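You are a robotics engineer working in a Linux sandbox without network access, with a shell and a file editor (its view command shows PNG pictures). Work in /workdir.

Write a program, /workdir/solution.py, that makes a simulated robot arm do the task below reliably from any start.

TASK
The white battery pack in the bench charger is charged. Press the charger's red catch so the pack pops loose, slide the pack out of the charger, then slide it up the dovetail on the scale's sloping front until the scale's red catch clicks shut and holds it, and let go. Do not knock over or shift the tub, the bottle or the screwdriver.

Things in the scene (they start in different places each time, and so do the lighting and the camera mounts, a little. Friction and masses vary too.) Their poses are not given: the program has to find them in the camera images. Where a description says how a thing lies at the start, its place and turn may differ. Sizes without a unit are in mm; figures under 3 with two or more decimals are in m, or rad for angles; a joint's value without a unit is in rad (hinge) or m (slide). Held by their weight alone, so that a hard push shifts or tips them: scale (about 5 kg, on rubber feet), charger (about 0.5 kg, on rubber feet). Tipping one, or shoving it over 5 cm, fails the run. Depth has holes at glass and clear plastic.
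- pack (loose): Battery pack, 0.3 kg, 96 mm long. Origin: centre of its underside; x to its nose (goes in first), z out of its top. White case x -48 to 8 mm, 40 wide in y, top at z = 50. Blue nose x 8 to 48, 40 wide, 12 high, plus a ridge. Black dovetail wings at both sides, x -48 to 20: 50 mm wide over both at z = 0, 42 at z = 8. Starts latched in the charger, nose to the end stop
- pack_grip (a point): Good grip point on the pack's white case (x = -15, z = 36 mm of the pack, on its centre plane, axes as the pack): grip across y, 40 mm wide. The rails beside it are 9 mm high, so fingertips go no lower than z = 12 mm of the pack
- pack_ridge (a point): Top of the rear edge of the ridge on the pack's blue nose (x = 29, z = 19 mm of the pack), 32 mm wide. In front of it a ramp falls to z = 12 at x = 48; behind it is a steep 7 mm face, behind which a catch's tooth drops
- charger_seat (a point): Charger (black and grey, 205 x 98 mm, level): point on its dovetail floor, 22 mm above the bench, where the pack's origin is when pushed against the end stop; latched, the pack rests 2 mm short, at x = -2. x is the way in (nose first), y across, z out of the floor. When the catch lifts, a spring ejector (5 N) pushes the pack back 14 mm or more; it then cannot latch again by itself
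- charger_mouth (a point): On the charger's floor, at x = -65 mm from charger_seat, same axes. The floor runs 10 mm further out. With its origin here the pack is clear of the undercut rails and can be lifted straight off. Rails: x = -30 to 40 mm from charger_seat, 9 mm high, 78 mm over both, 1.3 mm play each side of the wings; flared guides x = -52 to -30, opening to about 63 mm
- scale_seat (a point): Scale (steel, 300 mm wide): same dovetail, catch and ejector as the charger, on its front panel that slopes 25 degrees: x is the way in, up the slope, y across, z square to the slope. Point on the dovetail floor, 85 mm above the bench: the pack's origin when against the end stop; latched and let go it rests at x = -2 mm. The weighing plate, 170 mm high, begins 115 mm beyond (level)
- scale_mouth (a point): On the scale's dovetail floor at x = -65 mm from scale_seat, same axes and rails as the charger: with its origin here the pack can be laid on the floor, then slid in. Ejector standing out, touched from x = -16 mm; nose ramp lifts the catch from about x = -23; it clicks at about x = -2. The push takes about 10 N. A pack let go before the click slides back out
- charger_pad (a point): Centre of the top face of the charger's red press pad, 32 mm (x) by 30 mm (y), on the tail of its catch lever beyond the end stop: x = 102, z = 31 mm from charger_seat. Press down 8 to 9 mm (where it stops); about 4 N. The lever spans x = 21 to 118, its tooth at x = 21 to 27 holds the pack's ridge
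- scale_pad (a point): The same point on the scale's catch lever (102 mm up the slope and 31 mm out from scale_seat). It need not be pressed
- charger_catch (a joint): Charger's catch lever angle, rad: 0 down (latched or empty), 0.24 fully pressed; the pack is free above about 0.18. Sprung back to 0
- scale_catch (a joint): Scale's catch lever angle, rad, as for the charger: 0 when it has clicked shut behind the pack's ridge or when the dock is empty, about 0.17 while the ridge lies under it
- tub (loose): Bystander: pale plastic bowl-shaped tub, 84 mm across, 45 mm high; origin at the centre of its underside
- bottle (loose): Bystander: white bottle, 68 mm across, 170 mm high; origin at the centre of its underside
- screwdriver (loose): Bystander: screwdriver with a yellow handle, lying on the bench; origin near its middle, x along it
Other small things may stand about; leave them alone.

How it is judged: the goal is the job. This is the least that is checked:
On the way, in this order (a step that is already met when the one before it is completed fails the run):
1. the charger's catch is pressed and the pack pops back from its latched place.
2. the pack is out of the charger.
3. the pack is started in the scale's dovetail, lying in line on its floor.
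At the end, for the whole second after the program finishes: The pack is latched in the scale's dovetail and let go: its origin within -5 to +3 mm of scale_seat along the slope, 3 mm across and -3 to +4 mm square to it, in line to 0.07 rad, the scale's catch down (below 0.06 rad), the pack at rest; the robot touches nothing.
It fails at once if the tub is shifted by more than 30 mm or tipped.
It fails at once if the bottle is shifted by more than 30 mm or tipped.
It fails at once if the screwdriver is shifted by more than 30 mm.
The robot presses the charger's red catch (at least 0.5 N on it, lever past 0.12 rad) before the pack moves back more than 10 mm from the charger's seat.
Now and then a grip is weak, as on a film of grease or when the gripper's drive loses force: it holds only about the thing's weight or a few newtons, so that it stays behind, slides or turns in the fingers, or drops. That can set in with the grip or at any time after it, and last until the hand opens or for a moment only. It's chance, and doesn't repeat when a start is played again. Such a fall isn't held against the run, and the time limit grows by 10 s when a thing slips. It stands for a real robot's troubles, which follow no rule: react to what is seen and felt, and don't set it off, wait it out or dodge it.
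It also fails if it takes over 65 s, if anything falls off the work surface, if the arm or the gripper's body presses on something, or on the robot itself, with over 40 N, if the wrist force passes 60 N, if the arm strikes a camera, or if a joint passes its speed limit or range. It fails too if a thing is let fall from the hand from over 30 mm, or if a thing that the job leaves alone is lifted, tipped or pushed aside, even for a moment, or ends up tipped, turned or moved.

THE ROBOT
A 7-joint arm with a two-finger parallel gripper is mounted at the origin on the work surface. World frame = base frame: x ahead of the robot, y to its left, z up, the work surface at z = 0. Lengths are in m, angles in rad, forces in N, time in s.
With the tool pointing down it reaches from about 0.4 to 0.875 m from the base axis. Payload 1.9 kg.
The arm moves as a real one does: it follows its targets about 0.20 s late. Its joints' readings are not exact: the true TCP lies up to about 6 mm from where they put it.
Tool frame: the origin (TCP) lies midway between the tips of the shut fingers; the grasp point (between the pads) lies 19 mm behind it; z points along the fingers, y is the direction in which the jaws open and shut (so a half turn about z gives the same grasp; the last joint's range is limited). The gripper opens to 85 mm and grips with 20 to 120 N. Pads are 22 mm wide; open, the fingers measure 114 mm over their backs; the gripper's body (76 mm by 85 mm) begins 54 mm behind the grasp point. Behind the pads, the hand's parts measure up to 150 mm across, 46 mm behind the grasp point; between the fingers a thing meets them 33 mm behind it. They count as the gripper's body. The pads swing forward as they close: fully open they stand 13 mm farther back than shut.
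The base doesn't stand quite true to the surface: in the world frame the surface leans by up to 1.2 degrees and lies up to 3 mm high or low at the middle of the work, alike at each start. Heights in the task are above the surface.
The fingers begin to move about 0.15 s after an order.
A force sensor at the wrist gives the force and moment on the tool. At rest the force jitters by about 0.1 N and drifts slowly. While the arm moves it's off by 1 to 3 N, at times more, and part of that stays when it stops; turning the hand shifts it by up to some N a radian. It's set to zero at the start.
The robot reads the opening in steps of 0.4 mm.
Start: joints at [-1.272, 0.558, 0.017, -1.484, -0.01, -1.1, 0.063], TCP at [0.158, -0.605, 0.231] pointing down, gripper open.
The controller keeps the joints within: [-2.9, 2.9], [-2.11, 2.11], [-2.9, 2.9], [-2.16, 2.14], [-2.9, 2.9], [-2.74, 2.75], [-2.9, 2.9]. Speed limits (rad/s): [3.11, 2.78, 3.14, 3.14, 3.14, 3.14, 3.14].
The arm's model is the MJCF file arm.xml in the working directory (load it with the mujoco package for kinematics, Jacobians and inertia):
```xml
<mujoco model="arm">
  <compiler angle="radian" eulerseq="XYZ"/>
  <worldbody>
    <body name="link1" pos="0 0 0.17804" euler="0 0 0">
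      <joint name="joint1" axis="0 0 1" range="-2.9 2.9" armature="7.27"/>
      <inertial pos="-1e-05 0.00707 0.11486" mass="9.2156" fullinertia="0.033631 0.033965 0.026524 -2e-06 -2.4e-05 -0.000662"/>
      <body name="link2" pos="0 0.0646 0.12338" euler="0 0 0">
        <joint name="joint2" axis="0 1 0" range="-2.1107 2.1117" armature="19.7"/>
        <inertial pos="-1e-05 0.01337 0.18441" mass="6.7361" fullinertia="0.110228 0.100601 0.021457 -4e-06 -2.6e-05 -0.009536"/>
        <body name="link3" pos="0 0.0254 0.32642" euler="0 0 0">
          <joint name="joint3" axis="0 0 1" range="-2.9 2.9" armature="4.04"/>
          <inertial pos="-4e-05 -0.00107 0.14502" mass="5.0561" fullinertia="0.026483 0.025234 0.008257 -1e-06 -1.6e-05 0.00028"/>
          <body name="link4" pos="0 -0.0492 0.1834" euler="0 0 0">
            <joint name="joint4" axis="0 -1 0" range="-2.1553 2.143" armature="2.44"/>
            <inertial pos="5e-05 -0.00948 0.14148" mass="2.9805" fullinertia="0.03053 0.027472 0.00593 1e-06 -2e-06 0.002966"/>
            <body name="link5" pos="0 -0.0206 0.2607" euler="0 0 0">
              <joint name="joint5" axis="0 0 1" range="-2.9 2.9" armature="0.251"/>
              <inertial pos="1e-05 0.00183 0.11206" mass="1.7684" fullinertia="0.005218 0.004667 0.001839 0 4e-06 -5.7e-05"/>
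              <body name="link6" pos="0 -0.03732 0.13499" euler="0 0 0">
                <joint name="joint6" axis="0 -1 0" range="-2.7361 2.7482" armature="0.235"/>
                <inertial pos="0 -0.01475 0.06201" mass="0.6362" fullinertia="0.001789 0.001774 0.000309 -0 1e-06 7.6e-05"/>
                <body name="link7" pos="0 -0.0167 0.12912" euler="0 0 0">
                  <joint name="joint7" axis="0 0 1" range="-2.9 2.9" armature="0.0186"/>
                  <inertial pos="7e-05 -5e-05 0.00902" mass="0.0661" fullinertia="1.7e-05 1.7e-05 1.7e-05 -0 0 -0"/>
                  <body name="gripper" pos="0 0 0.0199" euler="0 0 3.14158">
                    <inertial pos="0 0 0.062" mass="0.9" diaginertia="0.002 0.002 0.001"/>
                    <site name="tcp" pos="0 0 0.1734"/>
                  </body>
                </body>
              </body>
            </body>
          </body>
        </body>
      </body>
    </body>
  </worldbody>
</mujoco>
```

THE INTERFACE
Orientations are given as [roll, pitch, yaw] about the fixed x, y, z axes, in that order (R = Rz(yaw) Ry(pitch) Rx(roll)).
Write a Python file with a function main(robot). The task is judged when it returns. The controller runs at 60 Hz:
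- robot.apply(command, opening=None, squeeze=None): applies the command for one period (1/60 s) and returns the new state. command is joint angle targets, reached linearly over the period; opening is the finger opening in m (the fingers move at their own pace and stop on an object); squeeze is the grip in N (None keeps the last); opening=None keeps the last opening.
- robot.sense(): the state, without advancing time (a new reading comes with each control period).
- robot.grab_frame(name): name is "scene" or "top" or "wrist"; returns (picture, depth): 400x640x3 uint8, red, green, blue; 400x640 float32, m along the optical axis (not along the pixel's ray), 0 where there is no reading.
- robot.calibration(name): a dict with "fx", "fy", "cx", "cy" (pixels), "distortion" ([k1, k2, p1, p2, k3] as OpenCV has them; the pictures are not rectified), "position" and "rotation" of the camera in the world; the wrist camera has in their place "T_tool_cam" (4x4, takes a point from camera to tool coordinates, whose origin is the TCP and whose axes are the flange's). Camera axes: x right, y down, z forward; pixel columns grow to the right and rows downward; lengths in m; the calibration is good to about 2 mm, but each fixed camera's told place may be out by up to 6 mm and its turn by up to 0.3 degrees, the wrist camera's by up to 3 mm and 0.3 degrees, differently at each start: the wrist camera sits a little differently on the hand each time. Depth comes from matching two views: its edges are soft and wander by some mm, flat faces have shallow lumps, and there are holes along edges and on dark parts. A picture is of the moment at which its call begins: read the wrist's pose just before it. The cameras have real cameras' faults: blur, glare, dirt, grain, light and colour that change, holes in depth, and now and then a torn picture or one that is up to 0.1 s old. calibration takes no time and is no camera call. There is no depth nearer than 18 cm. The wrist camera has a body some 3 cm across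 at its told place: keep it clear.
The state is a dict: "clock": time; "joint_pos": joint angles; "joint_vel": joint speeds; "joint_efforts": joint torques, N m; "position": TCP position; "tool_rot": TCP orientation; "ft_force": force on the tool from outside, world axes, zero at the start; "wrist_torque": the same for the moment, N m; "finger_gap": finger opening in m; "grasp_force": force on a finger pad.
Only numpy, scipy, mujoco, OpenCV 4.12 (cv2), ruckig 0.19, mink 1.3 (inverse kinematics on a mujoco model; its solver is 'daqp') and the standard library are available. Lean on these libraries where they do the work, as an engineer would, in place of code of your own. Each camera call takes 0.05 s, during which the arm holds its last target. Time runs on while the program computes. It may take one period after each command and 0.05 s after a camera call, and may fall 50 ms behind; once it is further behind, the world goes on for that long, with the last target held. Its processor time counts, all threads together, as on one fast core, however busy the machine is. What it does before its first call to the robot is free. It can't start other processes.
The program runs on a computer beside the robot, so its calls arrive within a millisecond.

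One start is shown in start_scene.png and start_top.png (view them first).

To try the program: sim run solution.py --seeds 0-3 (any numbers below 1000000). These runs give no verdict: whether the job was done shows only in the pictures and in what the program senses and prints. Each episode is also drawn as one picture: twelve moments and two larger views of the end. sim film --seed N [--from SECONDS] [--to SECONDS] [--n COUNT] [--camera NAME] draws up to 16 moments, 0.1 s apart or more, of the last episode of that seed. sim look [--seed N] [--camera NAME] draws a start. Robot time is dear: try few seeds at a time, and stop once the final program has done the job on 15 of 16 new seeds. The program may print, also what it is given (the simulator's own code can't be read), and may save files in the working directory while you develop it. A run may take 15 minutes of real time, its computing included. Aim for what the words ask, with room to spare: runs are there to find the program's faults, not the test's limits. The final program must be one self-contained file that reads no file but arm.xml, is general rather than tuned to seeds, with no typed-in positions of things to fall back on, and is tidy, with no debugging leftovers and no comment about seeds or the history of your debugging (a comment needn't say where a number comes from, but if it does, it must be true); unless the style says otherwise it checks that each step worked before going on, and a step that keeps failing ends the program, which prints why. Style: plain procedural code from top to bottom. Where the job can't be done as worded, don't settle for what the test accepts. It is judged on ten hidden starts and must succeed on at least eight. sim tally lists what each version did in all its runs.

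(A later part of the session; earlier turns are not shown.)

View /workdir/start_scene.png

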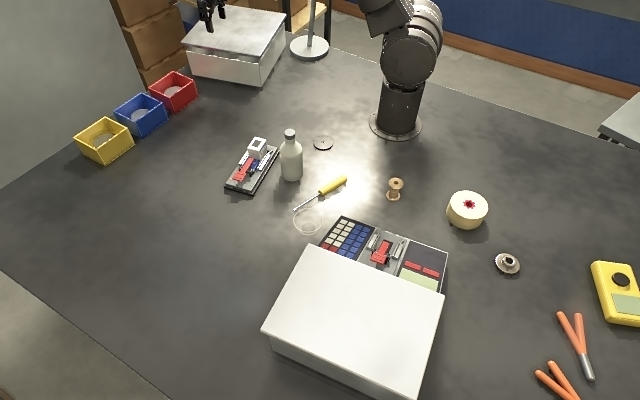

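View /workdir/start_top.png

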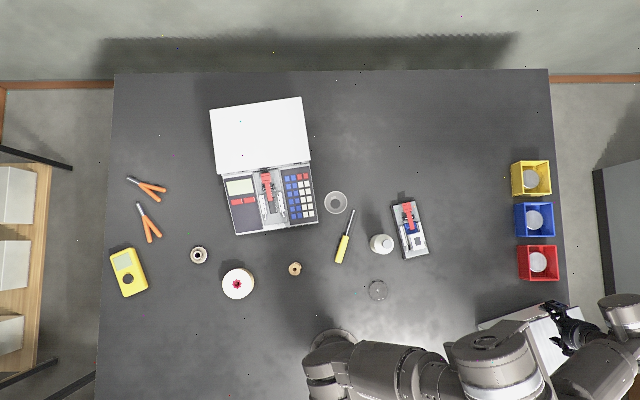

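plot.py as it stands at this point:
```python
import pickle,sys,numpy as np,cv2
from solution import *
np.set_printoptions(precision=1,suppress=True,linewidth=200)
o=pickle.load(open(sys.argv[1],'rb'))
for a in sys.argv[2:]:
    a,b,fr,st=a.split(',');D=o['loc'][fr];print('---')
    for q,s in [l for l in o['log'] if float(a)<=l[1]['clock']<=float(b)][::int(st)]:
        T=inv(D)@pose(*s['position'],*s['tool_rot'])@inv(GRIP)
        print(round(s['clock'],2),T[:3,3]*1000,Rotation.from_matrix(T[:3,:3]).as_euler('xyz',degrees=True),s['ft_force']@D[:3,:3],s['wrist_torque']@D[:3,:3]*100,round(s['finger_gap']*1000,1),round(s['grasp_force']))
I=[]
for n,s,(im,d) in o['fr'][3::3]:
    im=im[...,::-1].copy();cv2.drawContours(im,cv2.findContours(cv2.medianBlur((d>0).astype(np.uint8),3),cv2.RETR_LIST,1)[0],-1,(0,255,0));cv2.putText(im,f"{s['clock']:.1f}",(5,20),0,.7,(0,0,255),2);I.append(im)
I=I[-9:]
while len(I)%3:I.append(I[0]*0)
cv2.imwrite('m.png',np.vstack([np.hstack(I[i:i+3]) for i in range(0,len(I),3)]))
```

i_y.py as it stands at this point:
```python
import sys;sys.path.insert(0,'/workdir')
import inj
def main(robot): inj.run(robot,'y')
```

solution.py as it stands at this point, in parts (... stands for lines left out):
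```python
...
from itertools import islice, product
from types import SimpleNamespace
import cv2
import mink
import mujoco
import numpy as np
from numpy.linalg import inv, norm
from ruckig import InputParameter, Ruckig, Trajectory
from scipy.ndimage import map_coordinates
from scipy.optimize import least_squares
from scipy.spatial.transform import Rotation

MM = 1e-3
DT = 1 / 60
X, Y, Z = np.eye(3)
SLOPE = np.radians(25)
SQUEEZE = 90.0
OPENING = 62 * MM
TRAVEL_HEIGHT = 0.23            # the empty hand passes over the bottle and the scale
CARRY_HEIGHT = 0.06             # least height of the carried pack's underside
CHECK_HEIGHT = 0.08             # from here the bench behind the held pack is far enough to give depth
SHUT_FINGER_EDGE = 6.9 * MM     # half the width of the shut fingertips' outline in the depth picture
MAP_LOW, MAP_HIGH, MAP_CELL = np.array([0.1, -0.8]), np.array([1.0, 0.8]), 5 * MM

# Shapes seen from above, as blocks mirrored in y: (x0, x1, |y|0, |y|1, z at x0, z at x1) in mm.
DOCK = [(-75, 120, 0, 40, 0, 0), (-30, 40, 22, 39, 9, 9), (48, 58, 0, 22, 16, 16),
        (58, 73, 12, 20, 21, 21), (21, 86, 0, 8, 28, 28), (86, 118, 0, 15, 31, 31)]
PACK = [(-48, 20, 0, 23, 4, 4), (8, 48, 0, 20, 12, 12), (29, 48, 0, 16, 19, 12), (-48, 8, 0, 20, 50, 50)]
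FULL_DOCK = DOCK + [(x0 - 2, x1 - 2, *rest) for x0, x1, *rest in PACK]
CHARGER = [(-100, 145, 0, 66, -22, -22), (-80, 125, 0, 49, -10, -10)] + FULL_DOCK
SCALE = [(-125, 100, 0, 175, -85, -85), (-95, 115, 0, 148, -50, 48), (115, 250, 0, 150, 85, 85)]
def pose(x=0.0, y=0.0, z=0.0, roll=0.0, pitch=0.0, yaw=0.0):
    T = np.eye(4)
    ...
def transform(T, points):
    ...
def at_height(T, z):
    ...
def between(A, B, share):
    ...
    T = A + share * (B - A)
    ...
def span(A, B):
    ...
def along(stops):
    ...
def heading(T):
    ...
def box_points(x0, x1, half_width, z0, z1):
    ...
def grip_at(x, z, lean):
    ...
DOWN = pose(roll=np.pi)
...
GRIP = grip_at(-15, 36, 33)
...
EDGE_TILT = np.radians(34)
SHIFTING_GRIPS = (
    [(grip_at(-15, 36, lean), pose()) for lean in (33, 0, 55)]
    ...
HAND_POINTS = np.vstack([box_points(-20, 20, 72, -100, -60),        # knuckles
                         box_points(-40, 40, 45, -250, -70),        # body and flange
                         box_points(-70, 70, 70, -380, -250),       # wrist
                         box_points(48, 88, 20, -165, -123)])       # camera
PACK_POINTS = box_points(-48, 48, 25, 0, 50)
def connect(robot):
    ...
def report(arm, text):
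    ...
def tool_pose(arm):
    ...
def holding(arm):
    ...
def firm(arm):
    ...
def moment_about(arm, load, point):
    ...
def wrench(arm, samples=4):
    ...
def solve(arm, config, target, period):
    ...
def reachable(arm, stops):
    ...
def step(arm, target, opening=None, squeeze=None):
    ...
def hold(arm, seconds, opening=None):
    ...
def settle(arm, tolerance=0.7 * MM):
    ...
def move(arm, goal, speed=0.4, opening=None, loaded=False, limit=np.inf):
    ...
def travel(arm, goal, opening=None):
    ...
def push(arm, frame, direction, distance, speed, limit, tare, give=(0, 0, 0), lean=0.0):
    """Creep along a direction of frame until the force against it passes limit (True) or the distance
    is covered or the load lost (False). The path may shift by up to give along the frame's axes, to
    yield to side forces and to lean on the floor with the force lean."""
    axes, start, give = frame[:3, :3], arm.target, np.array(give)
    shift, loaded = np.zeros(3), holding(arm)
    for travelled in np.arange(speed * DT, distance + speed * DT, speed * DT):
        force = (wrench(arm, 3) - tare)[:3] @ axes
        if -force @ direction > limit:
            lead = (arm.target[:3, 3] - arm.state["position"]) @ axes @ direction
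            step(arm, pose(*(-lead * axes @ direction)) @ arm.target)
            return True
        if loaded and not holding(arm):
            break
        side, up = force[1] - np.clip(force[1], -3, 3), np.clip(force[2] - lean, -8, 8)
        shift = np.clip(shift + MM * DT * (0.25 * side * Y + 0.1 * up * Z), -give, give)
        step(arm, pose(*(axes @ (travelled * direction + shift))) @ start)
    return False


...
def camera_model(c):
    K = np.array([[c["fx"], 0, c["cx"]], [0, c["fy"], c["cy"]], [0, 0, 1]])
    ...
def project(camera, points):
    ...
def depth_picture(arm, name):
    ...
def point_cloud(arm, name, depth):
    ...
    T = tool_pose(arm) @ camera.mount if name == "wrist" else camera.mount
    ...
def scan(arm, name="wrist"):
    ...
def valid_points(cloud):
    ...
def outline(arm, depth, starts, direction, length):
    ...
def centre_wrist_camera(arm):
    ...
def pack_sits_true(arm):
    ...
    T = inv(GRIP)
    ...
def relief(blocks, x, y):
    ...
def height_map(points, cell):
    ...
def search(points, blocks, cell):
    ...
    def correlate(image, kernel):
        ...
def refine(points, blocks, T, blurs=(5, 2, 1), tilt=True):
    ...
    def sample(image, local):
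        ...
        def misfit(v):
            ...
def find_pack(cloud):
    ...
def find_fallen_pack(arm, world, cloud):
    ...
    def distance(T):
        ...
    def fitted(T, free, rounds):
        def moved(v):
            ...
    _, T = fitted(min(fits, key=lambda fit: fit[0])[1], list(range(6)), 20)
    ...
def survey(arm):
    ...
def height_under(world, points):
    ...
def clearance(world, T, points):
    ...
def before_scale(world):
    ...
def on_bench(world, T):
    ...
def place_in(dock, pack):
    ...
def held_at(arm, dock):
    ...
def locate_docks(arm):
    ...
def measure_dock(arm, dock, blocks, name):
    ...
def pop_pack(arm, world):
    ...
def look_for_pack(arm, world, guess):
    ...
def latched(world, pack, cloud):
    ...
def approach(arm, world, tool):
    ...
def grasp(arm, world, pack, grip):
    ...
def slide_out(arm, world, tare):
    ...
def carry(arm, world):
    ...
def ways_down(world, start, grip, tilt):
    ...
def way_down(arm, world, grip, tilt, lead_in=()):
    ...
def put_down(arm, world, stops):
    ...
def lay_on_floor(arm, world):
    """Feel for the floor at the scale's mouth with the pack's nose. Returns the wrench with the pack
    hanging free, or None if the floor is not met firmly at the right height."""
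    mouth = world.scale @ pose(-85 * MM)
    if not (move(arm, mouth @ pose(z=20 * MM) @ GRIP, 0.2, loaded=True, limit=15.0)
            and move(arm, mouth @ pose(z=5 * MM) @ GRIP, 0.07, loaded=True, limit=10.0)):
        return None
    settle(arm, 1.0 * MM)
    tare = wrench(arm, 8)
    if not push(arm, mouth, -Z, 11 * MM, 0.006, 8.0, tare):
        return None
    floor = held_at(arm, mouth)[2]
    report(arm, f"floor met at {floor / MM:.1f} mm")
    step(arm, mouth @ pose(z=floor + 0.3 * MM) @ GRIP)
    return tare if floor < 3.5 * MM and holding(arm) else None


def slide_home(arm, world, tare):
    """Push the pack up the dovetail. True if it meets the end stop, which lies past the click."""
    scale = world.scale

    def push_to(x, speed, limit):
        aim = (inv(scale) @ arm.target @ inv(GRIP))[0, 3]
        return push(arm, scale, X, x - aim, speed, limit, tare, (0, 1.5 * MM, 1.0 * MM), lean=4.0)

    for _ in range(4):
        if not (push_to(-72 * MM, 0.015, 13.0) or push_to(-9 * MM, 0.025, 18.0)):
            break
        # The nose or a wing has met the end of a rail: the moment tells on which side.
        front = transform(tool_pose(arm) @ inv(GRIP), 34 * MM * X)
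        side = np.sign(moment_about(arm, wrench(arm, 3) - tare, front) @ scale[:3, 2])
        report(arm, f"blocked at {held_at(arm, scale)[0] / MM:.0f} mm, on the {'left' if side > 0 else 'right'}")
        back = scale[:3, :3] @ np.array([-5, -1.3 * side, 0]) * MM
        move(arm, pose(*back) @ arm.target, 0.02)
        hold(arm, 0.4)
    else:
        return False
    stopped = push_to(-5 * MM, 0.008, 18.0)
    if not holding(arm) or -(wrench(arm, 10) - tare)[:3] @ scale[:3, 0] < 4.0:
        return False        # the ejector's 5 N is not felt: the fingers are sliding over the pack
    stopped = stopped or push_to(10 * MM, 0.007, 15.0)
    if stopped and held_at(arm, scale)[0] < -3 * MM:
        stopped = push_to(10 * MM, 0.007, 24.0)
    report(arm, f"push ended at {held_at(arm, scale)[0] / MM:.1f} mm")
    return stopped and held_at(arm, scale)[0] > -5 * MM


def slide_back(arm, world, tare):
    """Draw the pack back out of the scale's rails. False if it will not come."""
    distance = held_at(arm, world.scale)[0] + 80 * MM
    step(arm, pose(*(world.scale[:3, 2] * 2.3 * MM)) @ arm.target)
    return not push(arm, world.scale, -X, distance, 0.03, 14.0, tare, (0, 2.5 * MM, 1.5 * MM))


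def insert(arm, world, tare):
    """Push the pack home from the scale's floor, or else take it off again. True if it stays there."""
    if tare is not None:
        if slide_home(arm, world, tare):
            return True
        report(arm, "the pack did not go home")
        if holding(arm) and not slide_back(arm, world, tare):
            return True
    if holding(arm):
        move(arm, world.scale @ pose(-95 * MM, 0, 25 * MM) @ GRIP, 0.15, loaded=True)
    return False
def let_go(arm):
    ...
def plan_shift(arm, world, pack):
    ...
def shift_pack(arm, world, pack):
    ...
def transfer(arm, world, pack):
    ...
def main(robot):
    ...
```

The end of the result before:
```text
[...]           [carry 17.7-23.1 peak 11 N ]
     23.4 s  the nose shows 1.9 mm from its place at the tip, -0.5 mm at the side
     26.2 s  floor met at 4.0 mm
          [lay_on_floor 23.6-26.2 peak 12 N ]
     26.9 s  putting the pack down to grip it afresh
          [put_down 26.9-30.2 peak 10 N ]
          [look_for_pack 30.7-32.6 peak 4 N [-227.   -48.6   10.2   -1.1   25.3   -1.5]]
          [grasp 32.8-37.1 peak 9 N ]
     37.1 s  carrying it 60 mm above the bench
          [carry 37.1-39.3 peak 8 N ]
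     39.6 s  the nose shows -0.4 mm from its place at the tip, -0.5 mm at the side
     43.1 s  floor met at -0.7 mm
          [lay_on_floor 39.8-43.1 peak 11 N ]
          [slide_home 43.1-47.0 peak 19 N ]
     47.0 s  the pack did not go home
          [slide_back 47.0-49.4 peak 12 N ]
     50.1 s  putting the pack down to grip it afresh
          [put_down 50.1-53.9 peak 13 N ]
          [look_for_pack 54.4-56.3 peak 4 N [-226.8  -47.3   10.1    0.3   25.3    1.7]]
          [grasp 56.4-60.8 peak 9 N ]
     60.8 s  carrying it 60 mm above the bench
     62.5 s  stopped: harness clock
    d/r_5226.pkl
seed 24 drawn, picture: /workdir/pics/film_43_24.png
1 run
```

```bash
cd /workdir; python plot.py d/r_5226.pkl 15.4,17.9,charger,10 25.2,26.4,scale,6 43,48.2,scale,8; python - <<'E'
import pickle,numpy as np
np.set_printoptions(precision=3,suppress=True,linewidth=200)
o=pickle.load(open('d/r_5226.pkl','rb'));print(o['loc']['scale'][:3,3],o['loc']['charger'][:3,3])
for q,s in [l for l in o['log'] if 17.6<l[1]['clock']<24][::15]: print(round(s['clock'],2),s['position'],q[3],s['ft_force'],s['grasp_force'])
E
```

View /workdir/pics/film_43_24.png

```text
---
15.4 [-45.1   0.1  -0.3] [0.  0.  0.1] [ 0.3 -0.  -0.2] [ -0.  -37.3   0. ] 62.2 0
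15.57 [-45.3  -0.6  -0.1] [-0.1  0.   0. ] [ 0.1 -0.1 -0.1] [ -0.4 -36.5   0.1] 51.2 0
15.73 [-45.2  -0.7   0. ] [-0.1  0.   0. ] [-0.1  0.4 -0.6] [  1.8 -36.4  -3.8] 39.8 25
15.9 [-45.2  -0.7   0.1] [-0.1  0.   0. ] [1.4 0.7 5.4] [-0.5 -7.3 -5.7] 39.0 65
16.07 [-45.2  -0.7   0.1] [-0.1  0.   0. ] [2.1 0.9 9.6] [-2.2 21.  -7.3] 39.0 89
16.23 [-45.2  -0.7   0.2] [-0.1 -0.   0. ] [ 0.7 -0.3 -1.7] [ -3.6 -62.9   0.8] 39.0 90
16.4 [-49.6  -0.6   0.3] [-0.1 -0.   0. ] [ 0.5  0.  -3.2] [  0.6 -71.7   1.4] 39.0 90
16.57 [-55.9  -0.5   0.8] [-0.1 -0.   0. ] [-0.  -0.9 -2.8] [  0.5 -70.9   1. ] 39.0 90
16.73 [-62.4  -0.4   0.9] [-0.1 -0.   0. ] [-0.7 -0.3 -3.1] [ -0.4 -68.9   0.3] 39.0 90
16.9 [-65.8  -0.4   1.1] [-0.1 -0.   0. ] [ 0.4 -0.3 -3.7] [ -0.4 -70.1  -0. ] 39.0 90
17.07 [-66.   -0.4   1.9] [-0.1 -0.1  0. ] [ 0.1 -0.3 -3.9] [ -0.9 -69.8  -0.9] 39.0 90
17.23 [-65.7  -0.4   6.3] [-0.1 -0.2  0. ] [ 0.  -0.1 -3.9] [ -0.7 -69.    0.2] 39.0 90
17.4 [-66.4  -0.4  10.7] [-0.1 -0.1  0. ] [-0.2 -0.2 -3.9] [  0.3 -69.8   0.8] 39.0 90
17.57 [-66.9  -0.4  11.6] [-0.1 -0.   0. ] [ 0.1 -0.  -3.4] [ -0.  -70.4  -0.1] 39.0 90
17.73 [-67.1  -0.4  11.7] [-0.1  0.   0. ] [ 0.1 -0.  -3.7] [ -0.3 -70.8   0.2] 39.0 90
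17.9 [-67.6  -0.4  12.3] [-0.1  0.1  0. ] [ 0.5 -0.4 -3.8] [  0.1 -74.1   0.8] 39.0 90
---
25.2 [-87.8   2.7   9.3] [-0.1  0.2  0.1] [-1.4 -0.4 -3.6] [  0.7 -17.3  -0.4] 38.7 94
25.3 [-89.7   2.2   6.4] [-0.1  0.3  0.2] [-1.7 -0.3 -3.9] [ -1.2 -16.5  -0.4] 38.7 94
25.4 [-89.4   2.8   5.7] [-0.1  0.3  0.2] [-1.4  0.1 -4.1] [  0.6 -17.4   0.2] 38.7 94
25.5 [-87.5   4.    5.6] [0.  0.1 0.2] [-1.2 -0.5 -2.8] [  1.3 -19.   -0.9] 38.7 94
25.6 [-86.9   4.5   5.6] [0.1 0.1 0.2] [-1.2 -0.1 -3.1] [ -0.3 -16.2  -0.1] 38.7 94
25.7 [-86.4   4.4   5.6] [0.1 0.  0.2] [-1.4  0.1 -2.9] [ -0.6 -16.2   0. ] 38.7 94
25.8 [-85.7   3.9   5.4] [0.1 0.  0.1] [-1.2  0.1 -2.9] [ -1.8 -15.9   0.8] 38.7 94
25.9 [-85.3   3.6   5.3] [ 0. -0.  0.] [-1.  -0.2 -2.7] [ -1.5 -15.7  -0.5] 38.7 94
26.0 [-85.1   3.4   5.1] [ 0. -0.  0.] [-1.1  0.1 -2.9] [ -0.2 -16.1  -0.3] 38.7 94
26.1 [-85.3   3.3   4.6] [0. 0. 0.] [-1.3 -0.3 -2.6] [ -0.1 -16.1   0. ] 38.7 94
26.2 [-85.5   3.2   4.1] [-0.   0.1  0. ] [-1.9 -0.4  7.1] [-10.3  66.2   1.3] 38.7 95
26.3 [-85.6   3.1   3.9] [-0.   0.1  0. ] [-2.5 -1.3 13.4] [-28.  123.3   9.3] 38.7 96
26.4 [-85.6   3.2   3.9] [-0.   0.1  0. ] [-2.4 -1.3 13.3] [-28.7 124.4   9.6] 38.7 96
---
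43.0 [-85.    3.   -0.5] [-0. -0.  0.] [-1.2  0.2 -0.9] [-11.   -5.6   2.5] 39.0 91
43.13 [-85.2   3.2  -0.7] [-0.  0.  0.] [-1.6 -2.2 13.2] [-65.9 101.3  15.7] 39.0 92
43.27 [-85.2   3.2  -0.7] [-0.  0.  0.] [-1.6 -2.2 12.9] [-65.7 101.5  15.5] 39.0 92
43.4 [-83.4   4.2  -0.6] [ 0.1 -0.1 -0. ] [-3.5 -0.7  8. ] [-28.1  99.2   0.9] 39.0 92
43.53 [-80.7   4.6  -0.5] [ 0.2 -0.2 -0.1] [-1.8  0.3  0.4] [-10.4  28.1  -0.5] 39.0 91
43.67 [-78.8   4.3  -0.4] [ 0.2 -0.1 -0.1] [-2.1  0.6 -1.7] [-3.1  1.  -1.8] 39.0 91
43.8 [-77.2   3.5  -0.4] [ 0.1 -0.  -0. ] [-1.3 -0.  -1. ] [-4.8  9.1 -1.2] 39.0 91
43.93 [-76.    3.3  -0.2] [0.  0.1 0. ] [-6.1  1.1 -3.4] [13.  62.6  7.2] 39.0 91
44.07 [-75.6   3.   -0.1] [-0.   0.2  0.1] [-11.2   1.6  -2.4] [ 26.9 158.4  14.3] 39.0 91
44.2 [-75.    2.8   0.2] [-0.1  0.5  0.2] [-17.6   1.9  -1.4] [ 33.5 271.7  27.6] 39.0 91
44.33 [-73.3   3.    0. ] [-0.1  0.6  0.2] [-17.6   0.3  -6.7] [ -0.2 256.8  32.5] 39.0 92
44.47 [-69.9   3.2  -0.2] [-0.1  0.6  0.1] [-16.1   0.6  -5.6] [ -5.3 242.   31.7] 39.0 92
44.6 [-66.5   3.   -0.3] [-0.1  0.6  0.2] [-16.8   0.3  -6.2] [ -4.4 243.4  31.5] 39.0 92
44.73 [-63.1   3.   -0.4] [-0.1  0.6  0.1] [-16.6   0.8  -6. ] [ -3.3 247.3  32.1] 39.0 92
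44.87 [-59.9   3.   -0.5] [-0.1  0.6  0.2] [-17.    0.8  -5.9] [ -3.6 248.5  31.4] 39.0 92
45.0 [-53.9   2.8  -1. ] [-0.1  0.3  0.2] [-0.3 -6.5 -3.1] [-137.6  -35.9   25.2] 39.0 93
45.13 [-48.    2.1  -1. ] [-0.1  0.1  0. ] [-2.8 -6.  -2.8] [-107.3    3.5   27.2] 39.0 93
45.27 [-44.9   2.1  -1.1] [-0.1  0.1 -0. ] [-3.1 -6.7 -2.6] [-119.1    5.    30.2] 39.0 93
45.4 [-41.8   2.1  -1.1] [-0.1  0.1 -0.1] [-2.8 -7.6 -3. ] [-120.3    6.2   31.5] 39.0 93
45.53 [-38.1   2.   -1.2] [-0.1  0.1 -0. ] [-2.  -5.4 -3.6] [-99.9   1.   25.8] 39.0 93
45.67 [-34.7   2.   -1.3] [-0.1  0.1 -0. ] [-2.  -5.3 -3.2] [-92.4   0.7  23. ] 39.0 93
45.8 [-31.7   1.9  -1.2] [-0.1  0.1  0. ] [-5.9 -4.2 -4. ] [-77.2  74.6  31.3] 39.0 93
45.93 [-31.    1.7  -1.1] [-0.1  0.4  0.2] [-14.2  -1.5  -2.5] [-23.8 216.9  32.4] 39.0 92
46.07 [-29.8   1.7  -1.1] [-0.2  0.6  0.3] [-18.   -0.4  -7. ] [-17.6 257.6  34.4] 39.0 92
46.2 [-26.2   2.1  -1.4] [-0.1  0.6  0.2] [-16.3  -0.6  -4.9] [-12.2 239.1  31.4] 39.0 92
46.33 [-20.    2.2  -1.1] [-0.1  0.3  0.2] [-2.9 -5.   7.2] [-74.1  97.8  43.1] 39.0 94
46.47 [-15.1   2.3  -0.5] [-0.   0.1  0.1] [-3.1 -4.1  6.9] [-65.2  91.2  39.9] 39.0 94
46.6 [-11.9   2.1  -0.5] [-0.   0.2  0.1] [-3.9 -5.   7.6] [-67.7  99.2  41.3] 39.0 94
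46.73 [-9.7  2.  -0.5] [-0.   0.2  0.1] [-4.  -4.7  7. ] [-68.9 100.8  42.4] 39.0 94
46.87 [-8.2  2.  -0.5] [-0.   0.1  0.1] [-3.4 -4.7  6.1] [-65.   89.6  40.4] 39.0 94
47.0 [-7.   2.  -0.4] [-0.   0.1  0.1] [-3.3 -4.4  5.3] [-60.5  82.7  37.6] 39.0 94
47.13 [-6.4  2.  -0.3] [-0.   0.1  0.1] [-2.3 -3.4  3.6] [-48.1  53.   29.2] 39.0 94
47.27 [-6.4  2.  -0.3] [-0.   0.1  0.1] [-2.3 -3.5  3.8] [-49.4  51.9  28.9] 39.0 94
47.4 [-7.5  1.4 -0.8] [0. 0. 0.] [ 1.1 -0.2 11.7] [ 5.2 42.5 -2.8] 39.0 95
47.53 [-9.5  0.9 -0.7] [ 0.1 -0.2 -0.1] [1.2 4.  8.1] [ 57.8  24.4 -27.3] 39.0 95
47.67 [-13.5   0.7  -0.8] [ 0.  -0.2 -0. ] [1.5 5.1 7. ] [ 60.2  21.5 -27.6] 39.0 95
47.8 [-17.4   0.5  -0.9] [ 0.  -0.2  0. ] [0.8 3.8 6.4] [ 56.8  13.7 -25.2] 39.0 94
47.93 [-21.4   0.3  -1. ] [-0.  -0.2  0.1] [0.5 3.8 4.3] [ 50.5   8.  -22. ] 39.0 94
48.07 [-27.5  -0.4  -0.8] [-0.1 -0.1  0.1] [-1.1  1.1 -1.9] [  6.  -14.1  -3.3] 39.0 94
48.2 [-34.2   0.4   0.5] [-0.1 -0.   0.1] [-1.7  0.2 -3.9] [  1.7 -14.1  -0.7] 39.0 93
[0.584 0.341 0.084] [ 0.478 -0.167  0.023]
17.62 [ 0.391 -0.144  0.059] -1.719466387095415 [ 0.045 -0.106 -3.729] 90.48352360725403
17.87 [ 0.391 -0.144  0.059] -1.718408060627066 [ 0.207 -0.166 -3.78 ] 90.48776149749756
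18.12 [ 0.388 -0.144  0.076] -1.7093502955165962 [-0.945  0.803 -3.723] 90.4885482788086
18.37 [ 0.391 -0.144  0.108] -1.7052993275070503 [-0.657  1.161 -3.653] 90.52701115608215
18.62 [ 0.391 -0.144  0.114] -1.714334769076075 [ 0.114  0.389 -3.822] 90.52713990211487
18.87 [ 0.392 -0.144  0.114] -1.759950946352911 [ 1.3   -0.352 -2.928] 90.44871926307678
19.12 [ 0.363 -0.141  0.113] -1.8960741011825213 [ 0.47   0.131 -4.448] 90.49737453460693
19.37 [ 0.319 -0.141  0.115] -1.9579511269742391 [-0.374  1.203 -3.917] 94.07583475112915
19.62 [ 0.303 -0.143  0.114] -1.96393482087839 [ 0.555 -0.428 -3.455] 94.09218192100525
19.87 [ 0.3   -0.132  0.114] -1.9973732934303732 [-1.28  -0.701 -2.288] 94.15374040603638
20.12 [ 0.301 -0.08   0.114] -2.022581364082845 [ 1.012 -0.82  -2.841] 94.15489912033081
20.37 [ 0.301 -0.018  0.115] -2.0228862274335087 [-0.297 -0.965 -3.259] 94.16635394096375
20.62 [0.298 0.044 0.114] -1.9986037580523648 [-1.323 -1.356 -4.439] 94.25429821014404
20.87 [0.298 0.105 0.116] -1.9508411305186606 [-0.548 -0.588 -4.384] 94.2822790145874
21.12 [0.298 0.167 0.116] -1.881134193482139 [-0.898  0.381 -2.838] 94.31891798973083
21.37 [0.299 0.229 0.116] -1.7909570899758693 [ 1.884 -0.74  -3.859] 94.35441970825195
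21.62 [0.299 0.291 0.116] -1.7005971636125634 [ 0.035 -0.393 -4.354] 94.38971042633057
21.87 [0.299 0.334 0.116] -1.678786733896397 [-0.435  0.238 -3.601] 94.3926215171814
22.12 [0.301 0.344 0.116] -1.6467571014548839 [ 0.031 -0.804 -3.545] 94.38199281692505
22.37 [0.323 0.351 0.117] -1.5246338221597697 [-0.954 -0.211 -3.784] 94.3717896938324
22.62 [0.368 0.35  0.115] -1.4548564900076169 [ 1.705 -0.069 -3.768] 94.39508557319641
22.87 [0.386 0.348 0.115] -1.4552319574048813 [ 0.194 -0.057 -2.856] 94.3976354598999
23.12 [0.388 0.347 0.109] -1.4582981211361017 [ 0.809 -0.033 -3.149] 94.39757823944092
23.37 [0.389 0.347 0.103] -1.458298120660591 [ 0.079  0.044 -3.522] 94.3978750705719
23.77 [0.391 0.347 0.103] -1.4660534846920303 [-0.326  0.422 -3.086] 94.39896583557129
```

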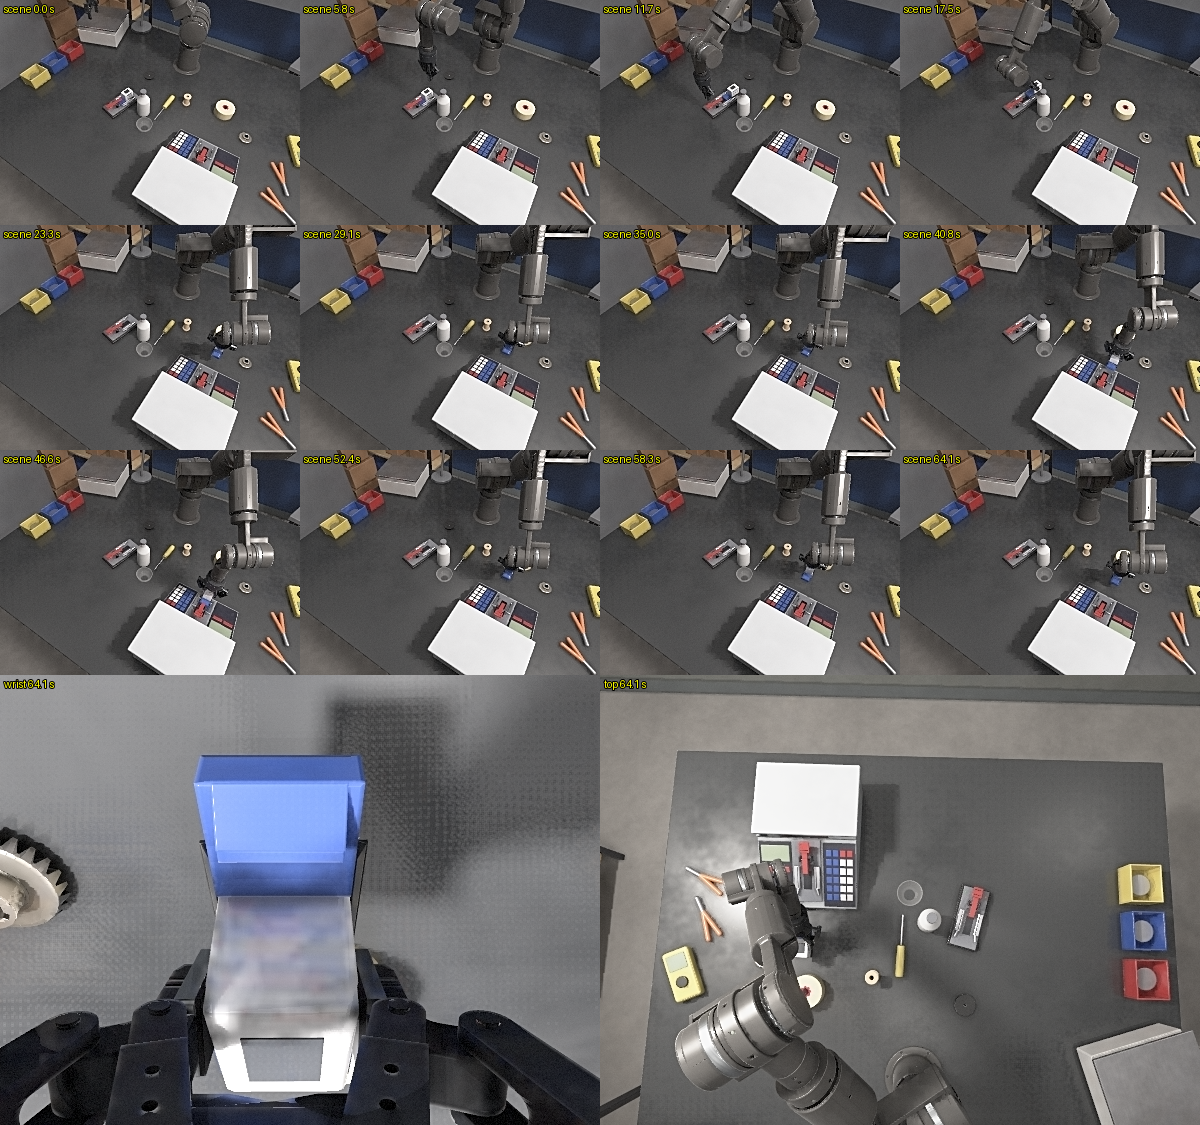

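```bash
cd /workdir; python - <<'E'
s=open('solution.py').read()
def rep(a,b):
    global s
    assert s.count(a)==1,a
    s=s.replace(a,b)
def between(a,b,new):
    global s
    i=s.index(a);j=s.index(b,i);s=s[:i]+new+s[j:]
rep('''def push(''','''def resistance(force, direction):
    """The force against a direction; along the floor (x), less the friction that leaning on it causes."""
    return -force @ direction - FLOOR_FRICTION * max(force[2], 0) * abs(direction[0])


def push(''')
rep("if -force @ direction > limit:","if resistance(force, direction) > limit:")
rep("SQUEEZE = 90.0\n","SQUEEZE = 90.0\nFLOOR_FRICTION = 0.25\n")
rep("mouth = world.scale @ pose(-85 * MM)","mouth = world.scale @ pose(-90 * MM)")
between("def slide_home(","def slide_back(",'''def slide_home(arm, world, tare):
    """Push the pack up the dovetail. True if it meets the end stop, which lies past the click.
    The force limits are low because some 15 N can shove the scale."""
    scale = world.scale

    def push_to(x, speed, limit):
        aim = (inv(scale) @ arm.target @ inv(GRIP))[0, 3]
        return holding(arm) and push(arm, scale, X, x - aim, speed, limit, tare, (0, 1.5 * MM, 1.0 * MM), lean=4.0)

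    def felt():
        return resistance((wrench(arm, 10) - tare)[:3] @ scale[:3, :3], X)

    for _ in range(4):
        if not (push_to(-73 * MM, 0.015, 7.0) or push_to(-30 * MM, 0.025, 8.0)):
            break
        # The nose or a wing has met the end of a rail: the moment tells on which side.
        front = transform(tool_pose(arm) @ inv(GRIP), 34 * MM * X)
        side = np.sign(moment_about(arm, wrench(arm, 3) - tare, front) @ scale[:3, 2])
        report(arm, f"blocked at {held_at(arm, scale)[0] / MM:.0f} mm, on the {'left' if side > 0 else 'right'}")
        back = scale[:3, :3] @ np.array([-7, -1.4 * side, 0.5]) * MM
        move(arm, pose(*back) @ arm.target, 0.03)
        hold(arm, 0.4)
    else:
        return False

    push_to(-9 * MM, 0.025, 13.0)
    push_to(-5 * MM, 0.008, 13.0)
    sliding = felt()
    if sliding < 3.5:
        return False        # the ejector's 5 N is not felt: the fingers are slipping over the pack
    for _ in range(3):
        if not push_to(10 * MM, 0.007, sliding + 3.0):
            return False
        push(arm, scale, X, 2 * MM, 0.007, 16.0, tare)
        hold(arm, 0.3)
        reached = held_at(arm, scale)[0]
        report(arm, f"stopped at {reached / MM:.1f} mm by {felt():.1f} N after sliding with {sliding:.1f} N")
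        if reached > -4 * MM and felt() > sliding + 2.0:
            return True
    return False


''')
rep("held_at(arm, world.scale)[0] + 80 * MM","held_at(arm, world.scale)[0] + 80 * MM")
rep("0.03, 14.0, tare, (0, 2.5","0.03, 11.0, tare, (0, 2.5")
open('solution.py','w').write(s)
E
rm d/r_*; (sim run i_y.py --seeds 24; sim run harness.py --seeds 1;  sim run harness.py --seeds 12) | grep -v -e measured -e '\[locate' -e popped
```

```text
seed 24: ran (39.0 s, 0.93 s of it while the program computed)
  peaks (forces smoothed over 0.04 s; joint_speed as a share of its limit): {'wrist_N': 33.46, 'joint_speed': 0.42}
  printed:
          [pop_pack 7.3-12.8 peak 17 N [-45.7   0.5  -1.3  -0.3   0.3   0.8]]
          [grasp 13.0-16.1 peak 10 N ]
     17.7 s  pack lifted: 4.0 N, -0.03 Nm about the grip
          [slide_out 16.1-17.7 peak 10 N ]
     17.7 s  carrying it 98 mm above the bench
          [carry 17.7-23.2 peak 6 N ]
     23.9 s  the nose shows -0.3 mm from its place at the tip, 0.2 mm at the side
     27.3 s  floor met at 0.6 mm
          [lay_on_floor 24.1-27.4 peak 11 N ]
     29.8 s  blocked at -47 mm, on the left
     35.1 s  stopped at 0.1 mm by 10.7 N after sliding with 7.3 N
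          [slide_home 27.4-35.1 peak 36 N ]
          [look_for_pack 35.6-37.4 peak 3 N [ 0.  -0.  -0.5 -0.1  0.6  0.6]]
     37.4 s  done: the pack is latched in the scale
    d/r_7307.pkl
seed 24 drawn, picture: /workdir/pics/film_44_24.png
1 run
seed 1: ran (36.25 s, 1.02 s of it while the program computed)
  peaks (forces smoothed over 0.04 s; joint_speed as a share of its limit): {'wrist_N': 16.56, 'joint_speed': 0.4}
  printed:
          [pop_pack 7.0-12.6 peak 15 N [-41.7  -0.2   0.4   0.   -0.2  -0. ]]
          [grasp 12.8-15.9 peak 10 N ]
     17.6 s  pack lifted: 3.6 N, 0.02 Nm about the grip
          [slide_out 15.9-17.6 peak 4 N ]
     17.6 s  carrying it 83 mm above the bench
          [carry 17.6-22.3 peak 6 N ]
     22.5 s  the nose shows -2.1 mm from its place at the tip, 0.3 mm at the side
     26.0 s  floor met at -1.4 mm
          [lay_on_floor 22.7-26.0 peak 13 N ]
     32.3 s  stopped at 1.8 mm by 10.0 N after sliding with 6.4 N
          [slide_home 26.0-32.3 peak 17 N ]
          [look_for_pack 32.8-34.6 peak 3 N [-0.1 -0.4 -0.8  0.   0.5  0.3]]
     34.6 s  done: the pack is latched in the scale
    d/r_8822.pkl
seed 1 drawn, picture: /workdir/pics/film_45_1.png
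1 run
seed 12: ran (37.14 s, 1.14 s of it while the program computed)
  peaks (forces smoothed over 0.04 s; joint_speed as a share of its limit): {'wrist_N': 16.25, 'joint_speed': 0.41}
  printed:
          [pop_pack 6.9-12.6 peak 16 N [-34.   -0.6  -1.2  -0.3  -0.2   0. ]]
          [grasp 12.8-16.0 peak 12 N ]
     17.9 s  pack lifted: 3.1 N, -0.03 Nm about the grip
          [slide_out 16.0-17.9 peak 5 N ]
     17.9 s  carrying it 91 mm above the bench
          [carry 17.9-23.1 peak 6 N ]
     23.4 s  the nose shows -0.6 mm from its place at the tip, 0.3 mm at the side
     26.9 s  floor met at -0.1 mm
          [lay_on_floor 23.6-26.9 peak 13 N ]
     33.2 s  stopped at 1.1 mm by 10.5 N after sliding with 6.8 N
          [slide_home 27.0-33.2 peak 19 N ]
          [look_for_pack 33.7-35.5 peak 3 N [-0.1 -0.3 -0.9  0.1  0.6  0.1]]
     35.5 s  done: the pack is latched in the scale
    d/r_10585.pkl
seed 12 drawn, picture: /workdir/pics/film_46_12.png
1 run
```

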